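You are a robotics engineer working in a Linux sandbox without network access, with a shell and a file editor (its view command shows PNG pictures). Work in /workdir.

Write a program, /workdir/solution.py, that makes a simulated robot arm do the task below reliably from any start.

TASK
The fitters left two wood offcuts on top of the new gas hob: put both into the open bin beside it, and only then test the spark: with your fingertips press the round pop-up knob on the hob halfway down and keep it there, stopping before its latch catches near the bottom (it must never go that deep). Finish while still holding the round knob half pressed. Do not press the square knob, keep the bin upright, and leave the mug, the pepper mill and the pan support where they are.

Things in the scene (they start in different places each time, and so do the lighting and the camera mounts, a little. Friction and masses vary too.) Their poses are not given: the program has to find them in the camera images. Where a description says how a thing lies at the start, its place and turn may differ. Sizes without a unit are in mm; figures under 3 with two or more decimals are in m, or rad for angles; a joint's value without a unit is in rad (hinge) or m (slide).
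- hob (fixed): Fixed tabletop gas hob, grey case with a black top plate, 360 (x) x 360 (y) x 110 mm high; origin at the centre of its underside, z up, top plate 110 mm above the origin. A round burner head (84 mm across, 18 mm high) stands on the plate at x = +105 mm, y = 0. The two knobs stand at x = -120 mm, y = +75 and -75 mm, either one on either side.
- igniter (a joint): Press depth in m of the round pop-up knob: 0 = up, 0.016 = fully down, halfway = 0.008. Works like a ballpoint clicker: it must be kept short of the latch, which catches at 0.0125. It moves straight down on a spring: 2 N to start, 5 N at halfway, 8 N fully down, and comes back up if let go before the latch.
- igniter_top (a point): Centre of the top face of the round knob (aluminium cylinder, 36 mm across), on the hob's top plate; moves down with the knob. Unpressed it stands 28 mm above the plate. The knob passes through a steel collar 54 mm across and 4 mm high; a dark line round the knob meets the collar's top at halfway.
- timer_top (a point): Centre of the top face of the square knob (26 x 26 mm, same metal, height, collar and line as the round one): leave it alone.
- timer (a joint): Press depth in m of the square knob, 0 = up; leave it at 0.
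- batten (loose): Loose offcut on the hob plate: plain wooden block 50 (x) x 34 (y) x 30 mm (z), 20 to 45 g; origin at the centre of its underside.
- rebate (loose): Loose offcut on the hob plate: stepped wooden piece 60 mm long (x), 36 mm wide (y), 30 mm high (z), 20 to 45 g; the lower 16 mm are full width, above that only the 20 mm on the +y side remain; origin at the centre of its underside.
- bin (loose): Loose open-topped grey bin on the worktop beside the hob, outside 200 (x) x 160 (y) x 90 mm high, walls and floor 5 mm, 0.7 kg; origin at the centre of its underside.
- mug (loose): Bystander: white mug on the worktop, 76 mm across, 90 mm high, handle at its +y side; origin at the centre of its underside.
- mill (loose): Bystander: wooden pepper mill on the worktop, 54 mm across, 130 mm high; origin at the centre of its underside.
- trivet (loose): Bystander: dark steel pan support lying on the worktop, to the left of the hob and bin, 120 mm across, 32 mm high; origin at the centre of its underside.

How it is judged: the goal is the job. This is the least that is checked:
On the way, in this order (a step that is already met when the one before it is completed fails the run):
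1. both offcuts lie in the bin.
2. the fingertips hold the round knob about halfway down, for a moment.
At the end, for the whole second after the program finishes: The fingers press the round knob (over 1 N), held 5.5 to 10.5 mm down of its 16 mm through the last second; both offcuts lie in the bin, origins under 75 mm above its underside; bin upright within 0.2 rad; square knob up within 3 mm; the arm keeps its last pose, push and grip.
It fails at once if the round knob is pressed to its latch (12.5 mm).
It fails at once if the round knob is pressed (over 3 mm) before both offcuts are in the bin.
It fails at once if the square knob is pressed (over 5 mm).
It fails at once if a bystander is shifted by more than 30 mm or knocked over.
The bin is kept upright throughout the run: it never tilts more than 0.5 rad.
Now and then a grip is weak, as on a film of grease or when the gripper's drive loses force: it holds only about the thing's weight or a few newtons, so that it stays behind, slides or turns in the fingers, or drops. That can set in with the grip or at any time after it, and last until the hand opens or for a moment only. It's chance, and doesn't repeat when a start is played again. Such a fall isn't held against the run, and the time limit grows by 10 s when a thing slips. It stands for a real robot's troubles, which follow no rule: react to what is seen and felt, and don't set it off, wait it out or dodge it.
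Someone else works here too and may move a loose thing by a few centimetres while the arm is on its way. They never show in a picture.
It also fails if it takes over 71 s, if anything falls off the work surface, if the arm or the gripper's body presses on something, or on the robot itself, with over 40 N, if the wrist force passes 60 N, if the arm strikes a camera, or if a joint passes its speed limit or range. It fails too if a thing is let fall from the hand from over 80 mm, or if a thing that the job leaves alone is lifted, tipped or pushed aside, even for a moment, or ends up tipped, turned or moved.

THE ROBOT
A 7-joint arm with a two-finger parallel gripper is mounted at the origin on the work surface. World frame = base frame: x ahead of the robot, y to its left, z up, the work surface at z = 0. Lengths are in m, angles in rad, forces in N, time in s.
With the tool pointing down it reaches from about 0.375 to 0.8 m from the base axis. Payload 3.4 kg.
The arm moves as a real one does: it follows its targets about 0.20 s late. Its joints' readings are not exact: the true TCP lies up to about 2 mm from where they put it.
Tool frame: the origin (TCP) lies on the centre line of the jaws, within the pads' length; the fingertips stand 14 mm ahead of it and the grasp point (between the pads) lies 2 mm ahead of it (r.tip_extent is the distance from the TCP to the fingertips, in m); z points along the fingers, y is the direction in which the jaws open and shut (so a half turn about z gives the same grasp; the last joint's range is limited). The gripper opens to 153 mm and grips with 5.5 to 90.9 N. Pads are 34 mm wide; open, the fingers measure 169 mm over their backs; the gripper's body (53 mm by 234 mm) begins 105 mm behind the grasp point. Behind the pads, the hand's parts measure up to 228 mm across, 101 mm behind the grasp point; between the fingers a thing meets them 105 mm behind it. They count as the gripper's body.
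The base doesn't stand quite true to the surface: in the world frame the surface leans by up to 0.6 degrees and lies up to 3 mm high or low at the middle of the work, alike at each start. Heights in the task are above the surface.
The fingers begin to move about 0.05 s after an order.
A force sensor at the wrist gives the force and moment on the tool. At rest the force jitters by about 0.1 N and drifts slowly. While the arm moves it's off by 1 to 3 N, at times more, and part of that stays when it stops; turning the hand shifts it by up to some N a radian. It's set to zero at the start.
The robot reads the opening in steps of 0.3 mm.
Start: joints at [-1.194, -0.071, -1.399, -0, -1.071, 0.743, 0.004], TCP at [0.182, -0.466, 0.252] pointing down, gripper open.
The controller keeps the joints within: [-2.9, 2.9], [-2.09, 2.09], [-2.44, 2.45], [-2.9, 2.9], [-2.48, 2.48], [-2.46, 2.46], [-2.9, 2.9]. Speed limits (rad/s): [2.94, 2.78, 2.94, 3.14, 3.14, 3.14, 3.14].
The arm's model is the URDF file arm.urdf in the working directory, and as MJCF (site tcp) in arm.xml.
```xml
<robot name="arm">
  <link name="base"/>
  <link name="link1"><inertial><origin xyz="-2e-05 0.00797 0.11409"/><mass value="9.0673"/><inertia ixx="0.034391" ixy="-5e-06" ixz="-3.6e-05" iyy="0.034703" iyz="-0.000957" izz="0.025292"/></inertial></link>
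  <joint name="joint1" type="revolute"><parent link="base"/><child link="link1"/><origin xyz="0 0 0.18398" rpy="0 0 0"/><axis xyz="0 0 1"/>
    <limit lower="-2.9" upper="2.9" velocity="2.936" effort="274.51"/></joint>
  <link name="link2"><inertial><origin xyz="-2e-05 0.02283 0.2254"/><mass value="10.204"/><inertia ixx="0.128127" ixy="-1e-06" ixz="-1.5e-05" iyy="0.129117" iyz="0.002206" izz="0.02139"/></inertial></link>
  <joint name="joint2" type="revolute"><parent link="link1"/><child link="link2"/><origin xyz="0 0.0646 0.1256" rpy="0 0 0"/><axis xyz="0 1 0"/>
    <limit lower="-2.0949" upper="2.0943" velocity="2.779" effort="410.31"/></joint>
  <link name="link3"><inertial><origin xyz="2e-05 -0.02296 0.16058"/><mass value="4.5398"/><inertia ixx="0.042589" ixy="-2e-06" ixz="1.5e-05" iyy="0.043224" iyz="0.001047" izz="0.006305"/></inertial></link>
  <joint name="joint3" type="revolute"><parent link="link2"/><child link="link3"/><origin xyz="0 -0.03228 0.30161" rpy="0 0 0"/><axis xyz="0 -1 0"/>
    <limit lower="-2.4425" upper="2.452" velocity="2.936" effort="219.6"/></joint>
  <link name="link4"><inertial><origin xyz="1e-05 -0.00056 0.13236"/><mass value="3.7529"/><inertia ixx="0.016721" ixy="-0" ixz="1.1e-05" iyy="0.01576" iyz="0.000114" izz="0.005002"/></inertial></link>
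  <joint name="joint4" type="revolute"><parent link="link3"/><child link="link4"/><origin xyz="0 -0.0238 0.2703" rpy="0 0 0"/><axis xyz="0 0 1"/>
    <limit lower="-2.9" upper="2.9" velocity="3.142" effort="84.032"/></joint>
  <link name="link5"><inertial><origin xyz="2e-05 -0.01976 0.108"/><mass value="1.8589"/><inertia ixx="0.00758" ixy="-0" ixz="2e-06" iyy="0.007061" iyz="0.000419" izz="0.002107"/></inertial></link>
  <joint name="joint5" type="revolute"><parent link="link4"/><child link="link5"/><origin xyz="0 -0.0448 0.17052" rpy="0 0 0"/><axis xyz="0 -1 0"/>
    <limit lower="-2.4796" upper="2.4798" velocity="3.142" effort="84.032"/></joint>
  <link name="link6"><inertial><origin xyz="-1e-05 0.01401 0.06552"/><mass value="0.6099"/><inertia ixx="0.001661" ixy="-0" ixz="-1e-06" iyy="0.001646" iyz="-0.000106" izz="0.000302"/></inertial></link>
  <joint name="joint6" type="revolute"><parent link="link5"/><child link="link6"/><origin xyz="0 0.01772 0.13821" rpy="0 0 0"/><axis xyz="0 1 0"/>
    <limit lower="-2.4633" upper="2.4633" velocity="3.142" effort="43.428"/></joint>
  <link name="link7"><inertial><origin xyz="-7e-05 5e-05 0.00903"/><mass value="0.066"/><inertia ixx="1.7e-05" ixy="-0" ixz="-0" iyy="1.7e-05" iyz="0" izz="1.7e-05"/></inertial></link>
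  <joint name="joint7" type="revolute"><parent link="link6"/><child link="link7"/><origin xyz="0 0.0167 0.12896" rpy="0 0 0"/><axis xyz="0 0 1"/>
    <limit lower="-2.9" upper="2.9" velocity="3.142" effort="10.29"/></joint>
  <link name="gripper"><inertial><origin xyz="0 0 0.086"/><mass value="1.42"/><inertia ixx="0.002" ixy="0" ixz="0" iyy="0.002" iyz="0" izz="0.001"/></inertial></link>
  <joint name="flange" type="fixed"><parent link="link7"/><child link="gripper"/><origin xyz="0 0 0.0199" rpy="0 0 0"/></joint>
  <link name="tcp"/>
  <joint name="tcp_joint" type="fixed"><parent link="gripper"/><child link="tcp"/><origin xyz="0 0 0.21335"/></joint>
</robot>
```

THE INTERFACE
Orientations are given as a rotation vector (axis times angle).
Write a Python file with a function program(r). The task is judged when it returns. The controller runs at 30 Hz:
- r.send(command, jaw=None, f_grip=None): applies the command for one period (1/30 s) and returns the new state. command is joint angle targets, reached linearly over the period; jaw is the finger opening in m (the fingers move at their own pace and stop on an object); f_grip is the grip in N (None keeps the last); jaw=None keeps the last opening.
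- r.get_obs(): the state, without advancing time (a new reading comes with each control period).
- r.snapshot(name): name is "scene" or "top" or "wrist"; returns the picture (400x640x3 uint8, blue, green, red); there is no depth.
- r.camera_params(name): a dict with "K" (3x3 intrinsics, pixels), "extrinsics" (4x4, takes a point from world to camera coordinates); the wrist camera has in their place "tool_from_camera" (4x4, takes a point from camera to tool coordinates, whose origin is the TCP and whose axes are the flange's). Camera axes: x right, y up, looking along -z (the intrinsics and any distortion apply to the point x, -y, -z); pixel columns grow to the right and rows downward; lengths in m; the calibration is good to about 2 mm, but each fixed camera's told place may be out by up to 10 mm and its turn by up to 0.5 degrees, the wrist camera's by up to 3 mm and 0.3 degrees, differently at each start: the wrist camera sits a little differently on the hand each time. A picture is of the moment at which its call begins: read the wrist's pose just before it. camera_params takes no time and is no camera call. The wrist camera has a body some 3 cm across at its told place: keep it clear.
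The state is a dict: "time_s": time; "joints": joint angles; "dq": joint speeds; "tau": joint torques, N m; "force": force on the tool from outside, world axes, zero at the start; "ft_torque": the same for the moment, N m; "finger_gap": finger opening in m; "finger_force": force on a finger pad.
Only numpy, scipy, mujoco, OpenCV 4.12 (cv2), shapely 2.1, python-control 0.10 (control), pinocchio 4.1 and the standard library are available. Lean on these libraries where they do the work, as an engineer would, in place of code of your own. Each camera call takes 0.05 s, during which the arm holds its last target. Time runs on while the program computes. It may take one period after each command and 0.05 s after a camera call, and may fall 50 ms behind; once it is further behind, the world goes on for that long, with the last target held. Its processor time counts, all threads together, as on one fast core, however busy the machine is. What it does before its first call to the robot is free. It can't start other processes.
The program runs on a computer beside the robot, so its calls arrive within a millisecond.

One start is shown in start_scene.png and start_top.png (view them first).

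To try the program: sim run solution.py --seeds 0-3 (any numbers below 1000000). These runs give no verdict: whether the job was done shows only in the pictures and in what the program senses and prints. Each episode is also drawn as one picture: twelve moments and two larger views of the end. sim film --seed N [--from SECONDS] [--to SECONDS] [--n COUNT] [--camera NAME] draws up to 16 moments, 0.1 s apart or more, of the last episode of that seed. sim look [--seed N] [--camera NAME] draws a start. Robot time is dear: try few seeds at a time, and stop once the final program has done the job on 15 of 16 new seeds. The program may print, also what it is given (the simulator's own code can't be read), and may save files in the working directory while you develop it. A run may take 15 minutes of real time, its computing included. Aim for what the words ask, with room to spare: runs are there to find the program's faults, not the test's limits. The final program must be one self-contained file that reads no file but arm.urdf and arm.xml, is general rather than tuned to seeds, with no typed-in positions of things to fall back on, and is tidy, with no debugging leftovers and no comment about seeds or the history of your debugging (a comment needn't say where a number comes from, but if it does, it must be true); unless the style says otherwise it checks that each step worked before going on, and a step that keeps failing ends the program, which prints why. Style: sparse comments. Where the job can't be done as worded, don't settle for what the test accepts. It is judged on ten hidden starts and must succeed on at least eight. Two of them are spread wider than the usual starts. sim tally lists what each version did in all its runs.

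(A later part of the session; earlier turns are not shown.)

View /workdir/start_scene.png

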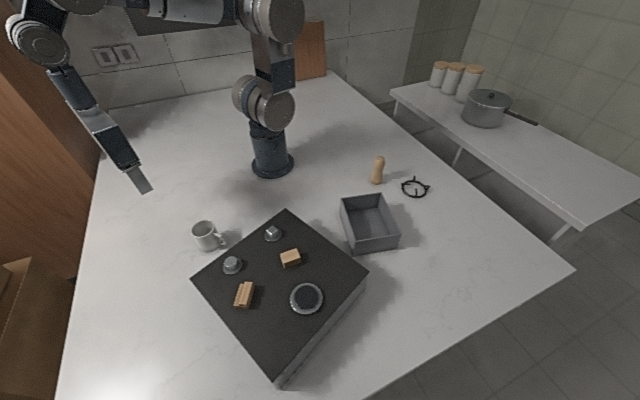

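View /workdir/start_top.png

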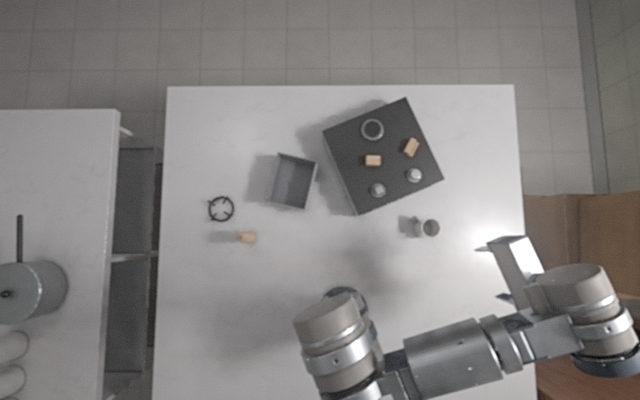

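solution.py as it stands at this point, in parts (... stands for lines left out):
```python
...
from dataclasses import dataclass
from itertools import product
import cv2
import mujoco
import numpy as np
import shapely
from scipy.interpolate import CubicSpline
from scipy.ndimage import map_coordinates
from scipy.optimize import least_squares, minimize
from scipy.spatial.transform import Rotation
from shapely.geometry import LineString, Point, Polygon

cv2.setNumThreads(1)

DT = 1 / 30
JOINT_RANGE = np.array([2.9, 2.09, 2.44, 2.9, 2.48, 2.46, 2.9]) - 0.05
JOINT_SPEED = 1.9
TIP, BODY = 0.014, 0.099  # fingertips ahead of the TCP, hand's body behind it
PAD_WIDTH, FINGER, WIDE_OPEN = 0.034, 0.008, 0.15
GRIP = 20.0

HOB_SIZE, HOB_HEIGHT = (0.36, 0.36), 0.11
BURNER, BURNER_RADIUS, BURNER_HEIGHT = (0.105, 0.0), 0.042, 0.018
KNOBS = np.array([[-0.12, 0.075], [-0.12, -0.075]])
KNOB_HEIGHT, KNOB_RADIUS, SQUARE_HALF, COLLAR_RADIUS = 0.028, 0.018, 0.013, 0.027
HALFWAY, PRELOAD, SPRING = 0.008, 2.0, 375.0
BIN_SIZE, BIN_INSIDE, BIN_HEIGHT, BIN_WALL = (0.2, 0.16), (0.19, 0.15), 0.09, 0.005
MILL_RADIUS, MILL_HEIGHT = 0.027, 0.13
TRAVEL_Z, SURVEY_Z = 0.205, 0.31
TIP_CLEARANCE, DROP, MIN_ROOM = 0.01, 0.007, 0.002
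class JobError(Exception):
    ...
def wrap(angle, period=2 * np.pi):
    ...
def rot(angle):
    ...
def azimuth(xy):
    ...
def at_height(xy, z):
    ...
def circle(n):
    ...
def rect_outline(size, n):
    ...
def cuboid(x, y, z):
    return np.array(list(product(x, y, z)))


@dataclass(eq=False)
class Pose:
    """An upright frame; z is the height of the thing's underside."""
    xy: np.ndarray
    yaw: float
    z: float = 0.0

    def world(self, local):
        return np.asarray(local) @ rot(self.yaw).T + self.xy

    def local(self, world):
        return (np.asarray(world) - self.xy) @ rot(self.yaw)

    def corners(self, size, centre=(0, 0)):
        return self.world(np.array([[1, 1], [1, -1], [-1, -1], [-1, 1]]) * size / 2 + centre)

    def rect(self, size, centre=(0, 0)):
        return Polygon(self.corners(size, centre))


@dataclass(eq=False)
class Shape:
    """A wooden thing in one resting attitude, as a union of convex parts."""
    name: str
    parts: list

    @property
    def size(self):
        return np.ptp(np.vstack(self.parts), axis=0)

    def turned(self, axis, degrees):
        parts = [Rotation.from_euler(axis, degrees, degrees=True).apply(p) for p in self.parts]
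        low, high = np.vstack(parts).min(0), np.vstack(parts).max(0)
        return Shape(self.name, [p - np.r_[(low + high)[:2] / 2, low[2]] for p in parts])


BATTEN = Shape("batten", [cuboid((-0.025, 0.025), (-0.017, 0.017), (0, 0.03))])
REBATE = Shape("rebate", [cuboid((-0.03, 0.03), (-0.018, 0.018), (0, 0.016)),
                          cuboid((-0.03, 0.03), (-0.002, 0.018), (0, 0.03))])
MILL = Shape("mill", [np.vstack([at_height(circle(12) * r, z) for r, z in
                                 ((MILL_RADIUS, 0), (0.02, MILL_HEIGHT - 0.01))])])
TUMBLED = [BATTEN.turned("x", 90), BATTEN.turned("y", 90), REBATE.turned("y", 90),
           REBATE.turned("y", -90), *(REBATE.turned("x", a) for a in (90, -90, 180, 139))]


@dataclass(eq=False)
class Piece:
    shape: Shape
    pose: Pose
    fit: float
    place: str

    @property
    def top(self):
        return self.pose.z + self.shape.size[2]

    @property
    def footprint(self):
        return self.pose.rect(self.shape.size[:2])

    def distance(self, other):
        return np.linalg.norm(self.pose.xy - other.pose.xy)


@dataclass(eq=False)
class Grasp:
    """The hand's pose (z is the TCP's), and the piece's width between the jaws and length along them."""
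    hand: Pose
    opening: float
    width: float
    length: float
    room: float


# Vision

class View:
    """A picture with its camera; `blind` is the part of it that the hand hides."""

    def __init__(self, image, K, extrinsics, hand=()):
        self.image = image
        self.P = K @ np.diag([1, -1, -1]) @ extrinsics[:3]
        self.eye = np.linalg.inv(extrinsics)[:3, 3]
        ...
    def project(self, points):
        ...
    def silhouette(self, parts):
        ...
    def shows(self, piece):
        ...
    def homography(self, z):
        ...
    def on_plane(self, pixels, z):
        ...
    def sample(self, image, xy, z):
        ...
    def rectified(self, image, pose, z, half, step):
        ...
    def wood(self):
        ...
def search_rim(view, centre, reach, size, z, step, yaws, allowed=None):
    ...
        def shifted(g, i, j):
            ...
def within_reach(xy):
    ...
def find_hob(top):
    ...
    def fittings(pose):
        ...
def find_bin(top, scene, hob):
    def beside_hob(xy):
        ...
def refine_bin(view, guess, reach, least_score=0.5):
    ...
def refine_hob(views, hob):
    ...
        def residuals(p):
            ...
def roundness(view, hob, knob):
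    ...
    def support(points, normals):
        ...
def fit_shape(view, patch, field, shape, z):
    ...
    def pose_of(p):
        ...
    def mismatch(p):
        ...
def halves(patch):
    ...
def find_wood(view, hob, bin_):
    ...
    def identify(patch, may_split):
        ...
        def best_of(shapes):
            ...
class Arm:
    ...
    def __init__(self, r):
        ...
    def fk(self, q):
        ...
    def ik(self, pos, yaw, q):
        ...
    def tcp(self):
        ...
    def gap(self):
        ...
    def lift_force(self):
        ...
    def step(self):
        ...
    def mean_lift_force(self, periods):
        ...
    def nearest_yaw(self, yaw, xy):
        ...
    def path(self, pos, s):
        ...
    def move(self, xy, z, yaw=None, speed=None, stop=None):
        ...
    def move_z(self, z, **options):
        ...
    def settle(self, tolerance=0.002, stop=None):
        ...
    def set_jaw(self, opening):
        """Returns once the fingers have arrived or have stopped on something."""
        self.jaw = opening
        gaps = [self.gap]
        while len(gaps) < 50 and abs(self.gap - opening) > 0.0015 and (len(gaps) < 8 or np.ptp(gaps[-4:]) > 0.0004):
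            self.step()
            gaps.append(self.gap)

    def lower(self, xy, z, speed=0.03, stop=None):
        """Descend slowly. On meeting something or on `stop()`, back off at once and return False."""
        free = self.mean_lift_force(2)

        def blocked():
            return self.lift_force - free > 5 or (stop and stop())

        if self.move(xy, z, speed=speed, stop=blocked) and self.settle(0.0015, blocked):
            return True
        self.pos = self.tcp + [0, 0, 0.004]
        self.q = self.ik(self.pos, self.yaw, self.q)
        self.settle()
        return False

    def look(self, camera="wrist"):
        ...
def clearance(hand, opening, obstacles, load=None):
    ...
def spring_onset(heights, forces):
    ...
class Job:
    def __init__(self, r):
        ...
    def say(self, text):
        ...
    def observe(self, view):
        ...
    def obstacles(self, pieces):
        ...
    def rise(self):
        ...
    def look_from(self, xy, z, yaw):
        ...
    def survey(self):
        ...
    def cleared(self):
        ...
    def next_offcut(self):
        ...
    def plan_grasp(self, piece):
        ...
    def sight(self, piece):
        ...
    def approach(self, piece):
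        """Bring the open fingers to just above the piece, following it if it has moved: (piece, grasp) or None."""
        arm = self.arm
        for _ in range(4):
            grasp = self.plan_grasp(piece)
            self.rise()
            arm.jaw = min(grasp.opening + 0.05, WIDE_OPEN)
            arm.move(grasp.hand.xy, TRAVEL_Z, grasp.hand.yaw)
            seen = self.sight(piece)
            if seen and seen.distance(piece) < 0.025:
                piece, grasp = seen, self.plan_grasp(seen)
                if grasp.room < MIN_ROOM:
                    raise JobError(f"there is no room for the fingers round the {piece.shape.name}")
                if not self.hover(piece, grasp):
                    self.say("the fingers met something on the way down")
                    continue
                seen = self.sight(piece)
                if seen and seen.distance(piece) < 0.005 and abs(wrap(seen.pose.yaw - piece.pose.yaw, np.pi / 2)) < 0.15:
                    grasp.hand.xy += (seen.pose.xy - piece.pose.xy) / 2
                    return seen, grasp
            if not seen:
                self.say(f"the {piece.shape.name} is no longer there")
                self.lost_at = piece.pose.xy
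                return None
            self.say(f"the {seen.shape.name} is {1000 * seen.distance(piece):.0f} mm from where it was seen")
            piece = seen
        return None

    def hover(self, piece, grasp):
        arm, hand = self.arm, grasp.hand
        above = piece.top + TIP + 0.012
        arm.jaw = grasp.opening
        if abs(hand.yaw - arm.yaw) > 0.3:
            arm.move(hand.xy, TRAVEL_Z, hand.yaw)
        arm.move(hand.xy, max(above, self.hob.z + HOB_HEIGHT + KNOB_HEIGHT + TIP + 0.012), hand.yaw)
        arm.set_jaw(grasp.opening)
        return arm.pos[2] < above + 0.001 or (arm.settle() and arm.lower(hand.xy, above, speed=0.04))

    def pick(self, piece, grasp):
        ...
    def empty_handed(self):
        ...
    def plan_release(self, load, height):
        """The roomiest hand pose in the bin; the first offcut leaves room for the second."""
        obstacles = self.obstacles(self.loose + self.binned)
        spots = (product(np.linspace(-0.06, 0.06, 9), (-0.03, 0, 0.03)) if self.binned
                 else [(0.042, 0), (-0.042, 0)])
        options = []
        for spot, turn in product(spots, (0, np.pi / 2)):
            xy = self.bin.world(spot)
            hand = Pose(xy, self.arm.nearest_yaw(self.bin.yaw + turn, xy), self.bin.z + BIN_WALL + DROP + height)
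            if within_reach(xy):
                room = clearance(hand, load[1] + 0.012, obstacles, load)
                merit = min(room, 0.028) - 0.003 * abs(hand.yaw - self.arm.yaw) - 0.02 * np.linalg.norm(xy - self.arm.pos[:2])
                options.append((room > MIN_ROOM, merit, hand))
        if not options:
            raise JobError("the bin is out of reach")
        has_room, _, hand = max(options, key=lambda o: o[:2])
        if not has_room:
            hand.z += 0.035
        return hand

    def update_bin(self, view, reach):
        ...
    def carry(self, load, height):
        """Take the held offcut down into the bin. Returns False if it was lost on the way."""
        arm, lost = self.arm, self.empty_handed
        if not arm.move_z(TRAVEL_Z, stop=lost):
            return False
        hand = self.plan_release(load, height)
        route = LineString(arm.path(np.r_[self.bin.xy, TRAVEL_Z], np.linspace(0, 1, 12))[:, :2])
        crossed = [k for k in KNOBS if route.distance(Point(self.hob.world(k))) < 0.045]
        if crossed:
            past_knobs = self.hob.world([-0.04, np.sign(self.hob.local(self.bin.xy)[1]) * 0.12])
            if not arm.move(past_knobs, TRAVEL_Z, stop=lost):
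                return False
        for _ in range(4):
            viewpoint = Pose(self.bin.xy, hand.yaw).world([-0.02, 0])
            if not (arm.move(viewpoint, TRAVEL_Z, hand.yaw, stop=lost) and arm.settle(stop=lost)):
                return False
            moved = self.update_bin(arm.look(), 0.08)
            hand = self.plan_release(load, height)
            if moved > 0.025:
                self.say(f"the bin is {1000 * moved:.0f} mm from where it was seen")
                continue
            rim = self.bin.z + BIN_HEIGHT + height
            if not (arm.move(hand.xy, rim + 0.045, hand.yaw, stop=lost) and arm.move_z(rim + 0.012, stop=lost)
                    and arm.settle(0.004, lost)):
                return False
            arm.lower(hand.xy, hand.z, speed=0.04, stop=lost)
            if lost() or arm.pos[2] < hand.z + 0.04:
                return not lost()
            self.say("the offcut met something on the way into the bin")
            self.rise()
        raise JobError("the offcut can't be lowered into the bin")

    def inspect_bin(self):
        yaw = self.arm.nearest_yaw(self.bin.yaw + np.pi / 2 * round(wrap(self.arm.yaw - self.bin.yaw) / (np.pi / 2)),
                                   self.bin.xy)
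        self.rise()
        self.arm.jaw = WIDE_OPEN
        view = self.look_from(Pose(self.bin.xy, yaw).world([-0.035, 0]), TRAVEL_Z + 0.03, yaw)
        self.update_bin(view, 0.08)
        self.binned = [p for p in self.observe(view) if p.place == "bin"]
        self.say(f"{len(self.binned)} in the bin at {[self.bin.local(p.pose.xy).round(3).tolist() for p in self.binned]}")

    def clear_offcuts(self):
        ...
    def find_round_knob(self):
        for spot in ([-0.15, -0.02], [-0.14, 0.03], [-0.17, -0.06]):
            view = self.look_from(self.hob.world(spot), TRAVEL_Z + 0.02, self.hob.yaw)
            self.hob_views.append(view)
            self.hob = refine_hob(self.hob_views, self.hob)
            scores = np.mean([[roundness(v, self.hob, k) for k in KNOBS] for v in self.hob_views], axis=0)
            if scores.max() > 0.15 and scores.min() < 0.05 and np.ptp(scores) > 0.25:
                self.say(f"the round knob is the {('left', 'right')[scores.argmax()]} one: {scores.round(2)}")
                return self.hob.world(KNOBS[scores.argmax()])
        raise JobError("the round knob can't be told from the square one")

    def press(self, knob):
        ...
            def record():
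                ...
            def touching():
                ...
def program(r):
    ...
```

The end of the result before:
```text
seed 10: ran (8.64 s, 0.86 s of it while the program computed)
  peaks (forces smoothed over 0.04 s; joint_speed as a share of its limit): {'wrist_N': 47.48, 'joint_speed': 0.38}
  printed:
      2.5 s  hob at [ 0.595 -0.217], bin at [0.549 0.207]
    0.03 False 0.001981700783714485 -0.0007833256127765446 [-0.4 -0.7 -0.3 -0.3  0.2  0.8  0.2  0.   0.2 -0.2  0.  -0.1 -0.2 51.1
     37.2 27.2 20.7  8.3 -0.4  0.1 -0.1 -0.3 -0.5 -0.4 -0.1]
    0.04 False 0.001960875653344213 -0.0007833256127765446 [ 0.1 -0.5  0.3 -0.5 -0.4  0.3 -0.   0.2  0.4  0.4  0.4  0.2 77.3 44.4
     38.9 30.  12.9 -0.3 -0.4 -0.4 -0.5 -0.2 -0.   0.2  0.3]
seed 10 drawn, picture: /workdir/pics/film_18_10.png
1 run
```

```bash
cd /workdir; python3 - <<'E'
exec(open('ed.py').read())
rep("def lower(self, xy, z, speed=0.03, stop=None)","def lower(self, xy, z, stop=None)")
rep("self.move(xy, z, speed=speed, stop=blocked)","self.move(xy, z, speed=FEELING_SPEED, stop=blocked)")
rep("JOINT_SPEED = 1.9","JOINT_SPEED, FEELING_SPEED = 1.9, 0.03")
rep("above, speed=0.04)","above)")
rep("hand.z, speed=0.04, stop","hand.z, stop")
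rep('`blind` is the part of it that the hand hides','`clear` (a mask) and `field` (a polygon) are what the hand leaves visible')
rep('''        self.say(f"{len(self.binned)} in the bin at {[self.bin.local(p.pose.xy).round(3).tolist() for p in self.binned]}")''','''        self.say(f"offcuts seen in the bin: {len(self.binned)}")''')
rep(''' one: {scores.round(2)}")''',''' one")''')
rep('''                merit = min(room, 0.028) - 0.003 * abs(hand.yaw - self.arm.yaw) - 0.02 * np.linalg.norm(xy - self.arm.pos[:2])
                options.append((room > MIN_ROOM, merit, hand))''','''                effort = 0.003 * abs(hand.yaw - self.arm.yaw) + 0.02 * np.linalg.norm(xy - self.arm.pos[:2])
                options.append((room > MIN_ROOM, min(room, 0.028) - effort, hand))''')
rep('''                if seen and seen.distance(piece) < 0.005 and abs(wrap(seen.pose.yaw - piece.pose.yaw, np.pi / 2)) < 0.15:''','''                if (seen and seen.distance(piece) < 0.005
                        and abs(wrap(seen.pose.yaw - piece.pose.yaw, np.pi / 2)) < 0.15):''')
rep('''        crossed = [k for k in KNOBS if route.distance(Point(self.hob.world(k))) < 0.045]
        if crossed:
''','''        if any(route.distance(Point(knob)) < 0.045 for knob in self.hob.world(KNOBS)):
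''')
save()
E
awk 'length>120' solution.py; python3 -m pyflakes solution.py; sed -n '/^class Job/,$p' solution.py; (cat solution.py rec.py inj.py; echo "WHERE=-0.035") > dev.py; sim run dev.py --seeds 13-15
```

```text
class JobError(Exception):
    pass


# Geometry

def wrap(angle, period=2 * np.pi):
    return (angle + period / 2) % period - period / 2


def rot(angle):
    c, s = np.cos(angle), np.sin(angle)
    return np.array([[c, -s], [s, c]])


def azimuth(xy):
    return np.arctan2(xy[1], xy[0])


def at_height(xy, z):
    xy = np.atleast_2d(xy)
    return np.c_[xy, np.full(len(xy), z)]


def circle(n):
    angles = np.linspace(0, 2 * np.pi, n, endpoint=False)
    return np.c_[np.cos(angles), np.sin(angles)]


def rect_outline(size, n):
    """Points along a rectangle's sides, and their outward normals."""
    normals = np.repeat(circle(4).round(), n, axis=0)
    along = np.tile(np.linspace(-0.9, 0.9, n), 4)[:, None]
    return (normals + along * normals[:, ::-1]) * size / 2, normals


def cuboid(x, y, z):
    return np.array(list(product(x, y, z)))


@dataclass(eq=False)
class Pose:
    """An upright frame; z is the height of the thing's underside."""
    xy: np.ndarray
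    yaw: float
    z: float = 0.0

    def world(self, local):
        return np.asarray(local) @ rot(self.yaw).T + self.xy

    def local(self, world):
        return (np.asarray(world) - self.xy) @ rot(self.yaw)

    def corners(self, size, centre=(0, 0)):
        return self.world(np.array([[1, 1], [1, -1], [-1, -1], [-1, 1]]) * size / 2 + centre)

    def rect(self, size, centre=(0, 0)):
        return Polygon(self.corners(size, centre))


@dataclass(eq=False)
class Shape:
    """A wooden thing in one resting attitude, as a union of convex parts."""
    name: str
    parts: list

    @property
    def size(self):
        return np.ptp(np.vstack(self.parts), axis=0)

    def turned(self, axis, degrees):
        parts = [Rotation.from_euler(axis, degrees, degrees=True).apply(p) for p in self.parts]
        low, high = np.vstack(parts).min(0), np.vstack(parts).max(0)
        return Shape(self.name, [p - np.r_[(low + high)[:2] / 2, low[2]] for p in parts])


BATTEN = Shape("batten", [cuboid((-0.025, 0.025), (-0.017, 0.017), (0, 0.03))])
REBATE = Shape("rebate", [cuboid((-0.03, 0.03), (-0.018, 0.018), (0, 0.016)),
                          cuboid((-0.03, 0.03), (-0.002, 0.018), (0, 0.03))])
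MILL = Shape("mill", [np.vstack([at_height(circle(12) * r, z) for r, z in
                                 ((MILL_RADIUS, 0), (0.02, MILL_HEIGHT - 0.01))])])
TUMBLED = [BATTEN.turned("x", 90), BATTEN.turned("y", 90), REBATE.turned("y", 90),
           REBATE.turned("y", -90), *(REBATE.turned("x", a) for a in (90, -90, 180, 139))]


@dataclass(eq=False)
class Piece:
    shape: Shape
    pose: Pose
    fit: float
    place: str

    @property
    def top(self):
        return self.pose.z + self.shape.size[2]

    @property
    def footprint(self):
        return self.pose.rect(self.shape.size[:2])

    def distance(self, other):
        return np.linalg.norm(self.pose.xy - other.pose.xy)


@dataclass(eq=False)
class Grasp:
    """The hand's pose (z is the TCP's), and the piece's width between the jaws and length along them."""
    hand: Pose
    opening: float
    width: float
    length: float
    room: float


# Vision

class View:
    """A picture with its camera; `clear` (a mask) and `field` (a polygon) are what the hand leaves visible."""

    def __init__(self, image, K, extrinsics, hand=()):
        self.image = image
        self.P = K @ np.diag([1, -1, -1]) @ extrinsics[:3]
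        self.eye = np.linalg.inv(extrinsics)[:3, 3]
        self.grey = np.log(cv2.cvtColor(image, cv2.COLOR_BGR2GRAY).astype(np.float32) + 10)
        height, width = self.grey.shape
        self.clear = np.zeros((height, width), np.uint8)
        self.clear[2:-2, 2:-2] = 1
        for part in hand:
            cv2.fillConvexPoly(self.clear, cv2.convexHull(self.project(part).round().astype(np.int32)), 0)
        self.field = shapely.box(2, 2, width - 3, height - 3).difference(self.silhouette(hand))

    def project(self, points):
        h = points @ self.P[:, :3].T + self.P[:, 3]
        return h[..., :2] / h[..., 2:]

    def silhouette(self, parts):
        return shapely.union_all([shapely.linestrings(self.project(p)).convex_hull for p in parts])

    def shows(self, piece):
        outline = self.silhouette([at_height(shapely.get_coordinates(piece.footprint), piece.top)])
        return (outline & self.field).area > 0.8 * outline.area

    def homography(self, z):
        return np.c_[self.P[:, :2], self.P[:, 2] * z + self.P[:, 3]]

    def on_plane(self, pixels, z):
        pixels = np.atleast_2d(pixels)
        h = np.c_[pixels, np.ones(len(pixels))] @ np.linalg.inv(self.homography(z)).T
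        return h[:, :2] / h[:, 2:]

    def sample(self, image, xy, z):
        uv = self.project(at_height(xy.reshape(-1, 2), z))
        return map_coordinates(image, uv.T[::-1], order=1, output=float).reshape(xy.shape[:-1])

    def rectified(self, image, pose, z, half, step):
        """The plane at height z, seen from above in `pose`'s axes, 2 * half + 1 cells square."""
        grid = np.vstack([np.c_[rot(pose.yaw) * step, pose.world([-half * step] * 2)], [0, 0, 1]])
        return cv2.warpPerspective(image, self.homography(z) @ grid, (2 * half + 1,) * 2,
                                   flags=cv2.INTER_LINEAR | cv2.WARP_INVERSE_MAP)

    def wood(self):
        """Outlines of the wood-coloured patches."""
        blue, green, red = cv2.split(cv2.GaussianBlur(self.image, (3, 3), 0).astype(np.float32))
        level = red + green + blue + 30
        warmth = (red - blue) / level
        warmth -= np.median(warmth[::8, ::8])
        beyond_blur = warmth * level > 0.45 * cv2.dilate(warmth * level, np.ones((5, 5)))
        mask = cv2.morphologyEx(((warmth > 0.072) & beyond_blur) * self.clear, cv2.MORPH_CLOSE, np.ones((3, 3)))
        mask = cv2.morphologyEx(mask, cv2.MORPH_OPEN, np.ones((3, 3)))
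        contours, _ = cv2.findContours(mask, cv2.RETR_EXTERNAL, cv2.CHAIN_APPROX_SIMPLE)
        return [Polygon(c[:, 0]).buffer(0.1).simplify(0.7) for c in contours if cv2.contourArea(c) > 30]


def search_rim(view, centre, reach, size, z, step, yaws, allowed=None):
    """Best level rectangle, dark inside or thinly rimmed, within `reach` of `centre`: (score, pose)."""
    without_shadows = view.grey - cv2.GaussianBlur(view.grey, (0, 0), 3)
    a, b = (round(s / 2 / step) for s in size)
    wall, n = round(BIN_WALL / step), round(reach / step)
    half = n + max(a, b) + 2
    cells = np.stack(np.meshgrid(*[np.arange(-n, n + 1) * step] * 2), axis=-1)
    clear = view.clear.astype(np.float32)
    best = (-1, None)
    for yaw in yaws:
        pose = Pose(centre, yaw)
        grey = view.rectified(without_shadows, pose, z, half, step)
        seen = cv2.erode(view.rectified(clear, pose, z, half, step), None) > 0.99
        gx, gy = (np.clip(cv2.Sobel(grey, -1, i, 1 - i) / 8, -0.1, 0.1) * seen for i in (1, 0))
        gx, gy = cv2.blur(gx, (1, 2 * b - 3)), cv2.blur(gy, (2 * a - 3, 1))

        def shifted(g, i, j):
            return g[half - n + j:half + n + 1 + j, half - n + i:half + n + 1 + i]

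        score = 0
        for s in (1, -1):
            for outer, inner in ((shifted(gx, s * a, 0), shifted(gx, s * (a - wall), 0)),
                                 (shifted(gy, 0, s * b), shifted(gy, 0, s * (b - wall)))):
                score = score + np.sqrt(np.abs(outer) + np.abs(inner) + np.maximum(s * (outer + inner), 0))
        places = pose.world(cells)
        if allowed:
            score = score * allowed(places)
        index = np.unravel_index(score.argmax(), score.shape)
        if score[index] > best[0]:
            best = (score[index], Pose(places[index], yaw))
    return best


def within_reach(xy):
    radius = np.linalg.norm(xy, axis=-1)
    return (radius > 0.33) & (radius < 0.83) & (xy[..., 0] > 0.15)


def find_hob(top):
    below = top.on_plane(np.array(top.grey.shape[::-1]) / 2, HOB_HEIGHT)[0]
    score, hob = search_rim(top, below, 0.65, HOB_SIZE, HOB_HEIGHT, 0.005,
                            np.radians(np.arange(-45, 45, 3)), within_reach)
    if score < 1.2:
        raise JobError("the hob is not in the top camera's picture")

    def fittings(pose):
        spots = [k + circle(12) * 0.012 for k in KNOBS] + [BURNER + circle(24) * 0.037]
        return sum(np.median(top.sample(top.grey, pose.world(s), HOB_HEIGHT + 0.018)) for s in spots)

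    return max((Pose(hob.xy, wrap(hob.yaw + k * np.pi / 2)) for k in range(4)), key=fittings)


def find_bin(top, scene, hob):
    def beside_hob(xy):
        gap = np.linalg.norm(np.maximum(np.abs(hob.local(xy)) - HOB_SIZE[0] / 2, 0), axis=-1)
        return within_reach(xy) & (gap > 0.07) & (gap < 0.55)

    score, pose = search_rim(top, hob.xy, 0.7, BIN_SIZE, BIN_HEIGHT, 0.005,
                             np.radians(np.arange(-90, 90, 5)), beside_hob)
    if score < 0.8:
        raise JobError("the bin is not in the top camera's picture")
    fits = [[search_rim(view, pose.xy, 0.05, BIN_SIZE, BIN_HEIGHT, 0.005,
                        pose.yaw + turn + np.radians(np.arange(-16, 17, 2))) for view in (top, scene)]
            for turn in (0, np.pi / 2)]
    return max(fits, key=lambda pair: pair[0][0] + pair[1][0])[0][1]


def refine_bin(view, guess, reach, least_score=0.5):
    """The bin's pose from a wrist picture, or None if its rim isn't seen."""
    z = guess.z + BIN_HEIGHT
    _, pose = search_rim(view, guess.xy, reach, BIN_SIZE, z, 0.0025, guess.yaw + np.radians(np.arange(-30, 31, 2)))
    score, pose = search_rim(view, pose.xy, 0.006, BIN_SIZE, z, 0.00125,
                             pose.yaw + np.radians(np.arange(-3, 3.1, 0.75)))
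    return Pose(pose.xy, pose.yaw, guess.z) if score > least_score else None


def refine_hob(views, hob):
    """Fit the plate's outline, and with it the plate's height, to wrist pictures."""
    points, normals = rect_outline(HOB_SIZE, 40)
    for reach in (0.035, 0.01, 0.004):
        offsets = np.arange(-reach, reach, 0.0005)
        z = hob.z + HOB_HEIGHT
        edges = []
        for view in views:
            lines = hob.world(points[:, None] + offsets[:, None] * normals[:, None])
            seen = view.sample(view.clear, lines, z) > 0.99
            profile = view.sample(cv2.GaussianBlur(np.exp(view.grey), (5, 5), 1), lines, z)
            slope = np.gradient(profile, axis=1) / (profile.mean(axis=1, keepdims=True) + 1)
            slope *= cv2.erode(seen.astype(np.uint8), np.ones((1, 5)))
            peak = slope.argmax(axis=1)
            rows = np.arange(len(points))
            against_worktop = ((hob.local(view.eye[:2]) - points) * normals).sum(axis=1) < 0
            good = (slope[rows, peak] > 0.03) & against_worktop & seen[:, len(offsets) // 2]
            edges.append((view, view.project(at_height(lines[rows, peak], z))[good], good))

        def residuals(p):
            pose = Pose(p[:2], p[2])
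            return np.concatenate([
                ((pose.local(view.on_plane(uv, p[3] + HOB_HEIGHT)) - points[good]) * normals[good]).sum(axis=1)
                for view, uv, good in edges] + [[p[3] * 0.05]])

        fit = least_squares(residuals, [*hob.xy, hob.yaw, hob.z], loss="soft_l1", f_scale=0.0005)
        hob = Pose(fit.x[:2], fit.x[2], fit.x[3])
    sides_seen = sum(good.reshape(4, -1).sum(axis=1) for _, _, good in edges) >= 8
    if sides_seen.sum() < 3 or np.median(np.abs(fit.fun)) > 0.002 or abs(hob.z) > 0.015:
        raise JobError("the hob's plate doesn't match the wrist pictures")
    return hob


def roundness(view, hob, knob):
    """Positive if the knob's top face is round, negative if it is square."""
    shifts = np.array(list(product(np.arange(-0.004, 0.0041, 0.0005), repeat=2)))
    grey = cv2.GaussianBlur(view.grey, (3, 3), 0.6)
    z = hob.z + HOB_HEIGHT + KNOB_HEIGHT

    def support(points, normals):
        outline = knob + shifts[:, None] + points
        inner, outer = (view.sample(grey, hob.world(outline + d * normals), z) for d in (-0.0007, 0.0007))
        return np.tanh(np.abs(outer - inner) / 0.1).mean(axis=1).max()

    return support(circle(64) * KNOB_RADIUS, circle(64)) - support(*rect_outline([2 * SQUARE_HALF] * 2, 16))


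def fit_shape(view, patch, field, shape, z):
    """The pose at which the shape's visible silhouette best covers the patch: (overlap, pose)."""
    outline = view.on_plane(shapely.get_coordinates(patch), z + 0.7 * shape.size[2])
    centre, (a, b), angle = cv2.minAreaRect((outline * 1000).astype(np.float32))
    yaw = np.radians(angle) + np.pi / 2 * ((a < b) != (shape.size[0] < shape.size[1]))

    def pose_of(p):
        return Pose(p[:2] / 1000, p[2] / 30, z)

    def mismatch(p):
        pose = pose_of(p)
        model = view.silhouette([np.c_[pose.world(q[:, :2]), q[:, 2] + z] for q in shape.parts]) & field
        common = (model & patch).area
        return -common / (model.area + patch.area - common)

    starts = [np.r_[centre, 30 * (yaw + k * np.pi)] for k in range(len(shape.parts))]
    fits = [minimize(mismatch, p, method="Nelder-Mead",
                     options=dict(initial_simplex=p + 4 * np.eye(4, 3, -1), xatol=0.3, fatol=0.003, maxfev=80))
            for p in starts]
    best = min(fits, key=lambda f: f.fun)
    return -best.fun, pose_of(best.x)


def halves(patch):
    """Cut the outline of two touching things in two, across its longer extent."""
    centre, (a, b), angle = cv2.minAreaRect(shapely.get_coordinates(patch).astype(np.float32))
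    frame, span = Pose(np.array(centre), np.radians(angle) + np.pi / 2 * (a < b)), max(a, b)
    return [patch & frame.rect((span, 2 * span), (s * span / 2, 0)) for s in (1, -1)]


def find_wood(view, hob, bin_):
    """The offcuts and the mill in a picture, each with the place where it lies."""
    plate = hob.z + HOB_HEIGHT
    hob_top, bin_top, bin_mouth = (
        view.silhouette([at_height(pose.corners(size), z)]) for pose, size, z in
        ((hob, HOB_SIZE, plate), (bin_, BIN_SIZE, bin_.z + BIN_HEIGHT), (bin_, BIN_INSIDE, bin_.z + BIN_HEIGHT)))

    def identify(patch, may_split):
        centre = patch.centroid
        xy = view.on_plane(centre.coords[0], plate + 0.015)[0]
        if np.abs(hob.local(xy)).max() < HOB_SIZE[0] / 2:
            on_burner = np.linalg.norm(hob.local(xy) - BURNER) < BURNER_RADIUS
            place, z, field = "hob", plate + BURNER_HEIGHT * on_burner, view.field
        elif bin_mouth.contains(centre):
            place, z, field = "bin", bin_.z + BIN_WALL, view.field & bin_mouth
        else:
            place, z, field = "worktop", hob.z, view.field - hob_top - bin_top
        area = shapely.transform(patch, lambda uv: view.on_plane(uv, z + 0.025)).area
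        if not 3e-4 < area < 0.012 or not within_reach(view.on_plane(centre.coords[0], z)[0]):
            return []

        def best_of(shapes):
            pieces = []
            for shape in shapes:
                fit, pose = fit_shape(view, patch, field, shape, z)
                pieces.append(Piece(shape, pose, fit, place))
            return max(pieces, key=lambda p: p.fit)

        piece = best_of([BATTEN, REBATE])
< truncated lines 356-590 >
...f cleared(self):
        return len(self.binned) >= 2 and not any(p.place == "hob" for p in self.loose)

    def next_offcut(self):
        """An offcut outside the bin, sought first where one was lost, last all over the worktop."""
        self.arm.jaw = WIDE_OPEN
        if self.lost_at is not None:
            where, self.lost_at = self.lost_at, None
            view = self.look_from(where, SURVEY_Z, azimuth(where))
            self.bin = refine_bin(view, self.bin, 0.06, 1.0) or self.bin
            if sum(p.place == "bin" for p in self.observe(view)) > len(self.binned):
                self.inspect_bin()
        if not self.loose and not self.cleared():
            self.inspect_bin()
        if not self.loose and not self.cleared():
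            self.look_from(self.park, SURVEY_Z, azimuth(self.park))
            for camera in ("top", "scene"):
                if not self.loose:
                    self.observe(self.arm.look(camera))
        if self.cleared():
            return None
        if not self.loose:
            raise JobError("an offcut is neither in the bin nor anywhere in sight")
        return min(self.loose, key=lambda p: (p.place != "hob", np.linalg.norm(p.pose.xy - self.bin.xy)))

    def plan_grasp(self, piece):
        """The roomiest grasp across the piece's width or length."""
        obstacles = self.obstacles([p for p in self.loose if p is not piece])
        size = piece.shape.size
        z = piece.pose.z + max(TIP_CLEARANCE, size[2] - 0.03) + TIP
        options = []
        for axis, slack, shift in product((0, 1), (0.024, 0.016, 0.01), (0, 0.006, -0.006, 0.012, -0.012)):
            yaw = self.arm.nearest_yaw(piece.pose.yaw + (1 - axis) * np.pi / 2, piece.pose.xy)
            hand = Pose(Pose(piece.pose.xy, yaw).world([shift, 0]), yaw, z)
            room = min(clearance(hand, size[axis] + slack, obstacles), slack / 2)
            on_step = axis == 1 and piece.shape.name == "rebate"
            merit = room - 0.3 * abs(shift) - 0.003 * on_step - 0.001 * abs(yaw - self.arm.yaw) - (room < MIN_ROOM)
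            options.append((merit, Grasp(hand, size[axis] + slack, size[axis], size[1 - axis] + 2 * abs(shift), room)))
        return max(options, key=lambda o: o[0])[1]

    def sight(self, piece):
        """The piece as the wrist camera sees it now, or None."""
        self.arm.settle()
        self.loose = [p for p in self.loose if p is not piece]
        self.observe(self.arm.look())
        return min((p for p in self.loose if p.distance(piece) < 0.09), key=piece.distance, default=None)

    def approach(self, piece):
        """Bring the open fingers to just above the piece, following it if it has moved: (piece, grasp) or None."""
        arm = self.arm
        for _ in range(4):
            grasp = self.plan_grasp(piece)
            self.rise()
            arm.jaw = min(grasp.opening + 0.05, WIDE_OPEN)
            arm.move(grasp.hand.xy, TRAVEL_Z, grasp.hand.yaw)
            seen = self.sight(piece)
            if seen and seen.distance(piece) < 0.025:
                piece, grasp = seen, self.plan_grasp(seen)
                if grasp.room < MIN_ROOM:
                    raise JobError(f"there is no room for the fingers round the {piece.shape.name}")
                if not self.hover(piece, grasp):
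                    self.say("the fingers met something on the way down")
                    continue
                seen = self.sight(piece)
                if (seen and seen.distance(piece) < 0.005
                        and abs(wrap(seen.pose.yaw - piece.pose.yaw, np.pi / 2)) < 0.15):
                    grasp.hand.xy += (seen.pose.xy - piece.pose.xy) / 2
                    return seen, grasp
            if not seen:
                self.say(f"the {piece.shape.name} is no longer there")
                self.lost_at = piece.pose.xy
                return None
            self.say(f"the {seen.shape.name} is {1000 * seen.distance(piece):.0f} mm from where it was seen")
            piece = seen
        return None

    def hover(self, piece, grasp):
        arm, hand = self.arm, grasp.hand
        above = piece.top + TIP + 0.012
        arm.jaw = grasp.opening
        if abs(hand.yaw - arm.yaw) > 0.3:
            arm.move(hand.xy, TRAVEL_Z, hand.yaw)
        arm.move(hand.xy, max(above, self.hob.z + HOB_HEIGHT + KNOB_HEIGHT + TIP + 0.012), hand.yaw)
        arm.set_jaw(grasp.opening)
        return arm.pos[2] < above + 0.001 or (arm.settle() and arm.lower(hand.xy, above))

    def pick(self, piece, grasp):
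        """Close the fingers on the piece. Returns its size in the hand and the TCP's height above its underside."""
        arm = self.arm
        if not arm.lower(grasp.hand.xy, grasp.hand.z):
            self.say("the fingers met something on the way down")
            if arm.pos[2] - TIP > piece.top - 0.01:
                return None
        arm.set_jaw(0.0)
        if self.empty_handed() or arm.gap > grasp.width + 0.013:
            self.say(f"missed the {piece.shape.name}: the fingers stand {1000 * arm.gap:.0f} mm apart")
            arm.set_jaw(grasp.opening)
            return None
        self.say(f"gripped the {piece.shape.name} ({piece.place}) over {1000 * arm.gap:.1f} mm")
        self.loose = [p for p in self.loose if p is not piece]
        return (grasp.length, arm.gap), arm.pos[2] - piece.pose.z

    def empty_handed(self):
        return self.arm.gap < 0.01

    def plan_release(self, load, height):
        """The roomiest hand pose in the bin; the first offcut leaves room for the second."""
        obstacles = self.obstacles(self.loose + self.binned)
        spots = (product(np.linspace(-0.06, 0.06, 9), (-0.03, 0, 0.03)) if self.binned
                 else [(0.042, 0), (-0.042, 0)])
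        options = []
        for spot, turn in product(spots, (0, np.pi / 2)):
            xy = self.bin.world(spot)
            hand = Pose(xy, self.arm.nearest_yaw(self.bin.yaw + turn, xy), self.bin.z + BIN_WALL + DROP + height)
            if within_reach(xy):
                room = clearance(hand, load[1] + 0.012, obstacles, load)
                effort = 0.003 * abs(hand.yaw - self.arm.yaw) + 0.02 * np.linalg.norm(xy - self.arm.pos[:2])
                options.append((room > MIN_ROOM, min(room, 0.028) - effort, hand))
        if not options:
            raise JobError("the bin is out of reach")
        has_room, _, hand = max(options, key=lambda o: o[:2])
        if not has_room:
            hand.z += 0.035
        return hand

    def update_bin(self, view, reach):
        """Follow the bin, and what lies in it, to where the picture shows it. Returns how far it moved."""
        pose = refine_bin(view, self.bin, reach)
        if pose is None:
            raise JobError("the bin's rim is not in the wrist camera's picture")
        for piece in self.binned:
            piece.pose.xy = pose.world(self.bin.local(piece.pose.xy))
            piece.pose.yaw += pose.yaw - self.bin.yaw
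        moved = np.linalg.norm(pose.corners(BIN_SIZE) - self.bin.corners(BIN_SIZE), axis=1).max()
        self.bin = pose
        return moved

    def carry(self, load, height):
        """Take the held offcut down into the bin. Returns False if it was lost on the way."""
        arm, lost = self.arm, self.empty_handed
        if not arm.move_z(TRAVEL_Z, stop=lost):
            return False
        hand = self.plan_release(load, height)
        route = LineString(arm.path(np.r_[self.bin.xy, TRAVEL_Z], np.linspace(0, 1, 12))[:, :2])
        if any(route.distance(Point(knob)) < 0.045 for knob in self.hob.world(KNOBS)):
            past_knobs = self.hob.world([-0.04, np.sign(self.hob.local(self.bin.xy)[1]) * 0.12])
            if not arm.move(past_knobs, TRAVEL_Z, stop=lost):
                return False
        for _ in range(4):
            viewpoint = Pose(self.bin.xy, hand.yaw).world([-0.02, 0])
            if not (arm.move(viewpoint, TRAVEL_Z, hand.yaw, stop=lost) and arm.settle(stop=lost)):
                return False
            moved = self.update_bin(arm.look(), 0.08)
            hand = self.plan_release(load, height)
            if moved > 0.025:
                self.say(f"the bin is {1000 * moved:.0f} mm from where it was seen")
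                continue
            rim = self.bin.z + BIN_HEIGHT + height
            if not (arm.move(hand.xy, rim + 0.045, hand.yaw, stop=lost) and arm.move_z(rim + 0.012, stop=lost)
                    and arm.settle(0.004, lost)):
                return False
            arm.lower(hand.xy, hand.z, stop=lost)
            if lost() or arm.pos[2] < hand.z + 0.04:
                return not lost()
            self.say("the offcut met something on the way into the bin")
            self.rise()
        raise JobError("the offcut can't be lowered into the bin")

    def inspect_bin(self):
        yaw = self.arm.nearest_yaw(self.bin.yaw + np.pi / 2 * round(wrap(self.arm.yaw - self.bin.yaw) / (np.pi / 2)),
                                   self.bin.xy)
        self.rise()
        self.arm.jaw = WIDE_OPEN
        view = self.look_from(Pose(self.bin.xy, yaw).world([-0.035, 0]), TRAVEL_Z + 0.03, yaw)
        self.update_bin(view, 0.08)
        self.binned = [p for p in self.observe(view) if p.place == "bin"]
        self.say(f"offcuts seen in the bin: {len(self.binned)}")

    def clear_offcuts(self):
        arm = self.arm
        for _ in range(8):
            piece = self.next_offcut()
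            if piece is None:
                return
            ready = self.approach(piece)
            held = ready and self.pick(*ready)
            if held and self.carry(*held):
                arm.set_jaw(arm.gap + 0.012)
                self.inspect_bin()
            elif held:
                self.say(f"the {piece.shape.name} slipped out of the fingers")
                self.lost_at = arm.tcp[:2]
                arm.settle()
            self.rise()
        if not self.cleared():
            raise JobError("the offcuts keep failing to reach the bin")

    def find_round_knob(self):
        for spot in ([-0.15, -0.02], [-0.14, 0.03], [-0.17, -0.06]):
            view = self.look_from(self.hob.world(spot), TRAVEL_Z + 0.02, self.hob.yaw)
            self.hob_views.append(view)
            self.hob = refine_hob(self.hob_views, self.hob)
            scores = np.mean([[roundness(v, self.hob, k) for k in KNOBS] for v in self.hob_views], axis=0)
            if scores.max() > 0.15 and scores.min() < 0.05 and np.ptp(scores) > 0.25:
                self.say(f"the round knob is the {('left', 'right')[scores.argmax()]} one")
                return self.hob.world(KNOBS[scores.argmax()])
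        raise JobError("the round knob can't be told from the square one")

    def press(self, knob):
        """Feel for the knob's top, go halfway down from there and check the depth by the spring's force."""
        arm = self.arm
        expected = self.hob.z + HOB_HEIGHT + KNOB_HEIGHT + TIP
        arm.jaw = 0.0
        arm.move(knob, expected + 0.035)
        arm.set_jaw(0.0)
        for _ in range(3):
            arm.move(knob, expected + 0.012)
            arm.settle(0.0003)
            free = arm.mean_lift_force(8)
            trace = []

            def record():
                trace.append((arm.tcp[2], arm.lift_force - free))

            def touching():
                record()
                return len(trace) >= 3 and min(force for _, force in trace[-3:]) > 0.6 * PRELOAD

            if arm.move(knob, expected - 0.005, speed=0.006, stop=touching) and arm.settle(0.0003, touching):
                self.say("no knob was felt")
                continue
            arm.move(knob, trace[-3][0] - 0.6 * HALFWAY, speed=0.006, stop=record)
            contact = spring_onset(*np.transpose(trace))
            arm.move(knob, contact - HALFWAY, speed=0.006)
            arm.settle(0.0003)
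            force = arm.mean_lift_force(10) - free
            depth = contact - arm.tcp[2]
            self.say(f"knob met {1000 * (contact - expected):+.1f} mm from where it was seen, "
                     f"pressed {1000 * depth:.1f} mm with {force:.1f} N")
            if abs(depth - HALFWAY) < 0.001 and abs(force - PRELOAD - SPRING * HALFWAY) < 1.3:
                return
        arm.move(knob, expected + 0.035)
        raise JobError("the round knob doesn't go halfway down as it should")


def program(r):
    try:
        job = Job(r)
        job.survey()
        job.clear_offcuts()
        job.press(job.find_round_knob())
        job.say("done: holding the round knob half pressed")
    except JobError as error:
        print(f"Stopped: {error}")
seed 13: ran (49.78 s, 1.37 s of it while the program computed)
  peaks (forces smoothed over 0.04 s; joint_speed as a share of its limit): {'wrist_N': 4.98, 'joint_speed': 0.57}; upsets: ['bin was moved 32 mm at 8.5 s']
  printed:
      2.8 s  hob at [0.625 0.222], bin at [ 0.556 -0.16 ]
      7.0 s  gripped the batten (hob) over 49.9 mm
    inject [0.67281355 0.07710468 0.20397314]
      8.8 s  the batten slipped out of the fingers
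     14.7 s  gripped the rebate (hob) over 59.9 mm
     23.7 s  offcuts seen in the bin: 1
     32.0 s  gripped the batten (worktop) over 33.9 mm
     41.4 s  offcuts seen in the bin: 2
     42.8 s  the round knob is the left one
     48.4 s  knob met +2.1 mm from where it was seen, pressed 7.9 mm with 5.1 N
     48.4 s  done: holding the round knob half pressed
    data/r63779_17.pkl
seed 14: ran (29.09 s, 1.49 s of it while the program computed)
  peaks (forces smoothed over 0.04 s; joint_speed as a share of its limit): {'wrist_N': 2.66, 'joint_speed': 0.55}
  printed:
      2.8 s  hob at [0.629 0.138], bin at [ 0.651 -0.138]
      7.8 s  gripped the rebate (hob) over 59.9 mm
    inject [ 0.64733624 -0.00668118  0.2044931 ]
     10.0 s  the rebate slipped out of the fingers
     12.6 s  offcuts seen in the bin: 1
     16.9 s  gripped the batten (hob) over 33.9 mm
     26.0 s  offcuts seen in the bin: 2
    Stopped: the hob's plate doesn't match the wrist pictures
    data/r22077_16.pkl
seed 15: ran (49.88 s, 1.23 s of it while the program computed)
  peaks (forces smoothed over 0.04 s; joint_speed as a share of its limit): {'wrist_N': 4.98, 'joint_speed': 0.54}
  printed:
      2.9 s  hob at [ 0.607 -0.21 ], bin at [0.571 0.264]
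      6.7 s  gripped the batten (hob) over 49.9 mm
    inject [ 0.58802903 -0.06628316  0.20428505]
      8.3 s  the batten slipped out of the fingers
     14.3 s  gripped the rebate (hob) over 59.9 mm
     23.6 s  offcuts seen in the bin: 1
     31.8 s  gripped the batten (worktop) over 49.9 mm
     41.1 s  offcuts seen in the bin: 2
     42.9 s  the round knob is the right one
     48.5 s  knob met +1.5 mm from where it was seen, pressed 7.9 mm with 4.9 N
     48.5 s  done: holding the round knob half pressed
    data/r8412_18.pkl
seed 13 drawn, picture: /workdir/pics/film_21_13.png
seed 14 drawn, picture: /workdir/pics/film_21_14.png
seed 15 drawn, picture: /workdir/pics/film_21_15.png
3 run
```

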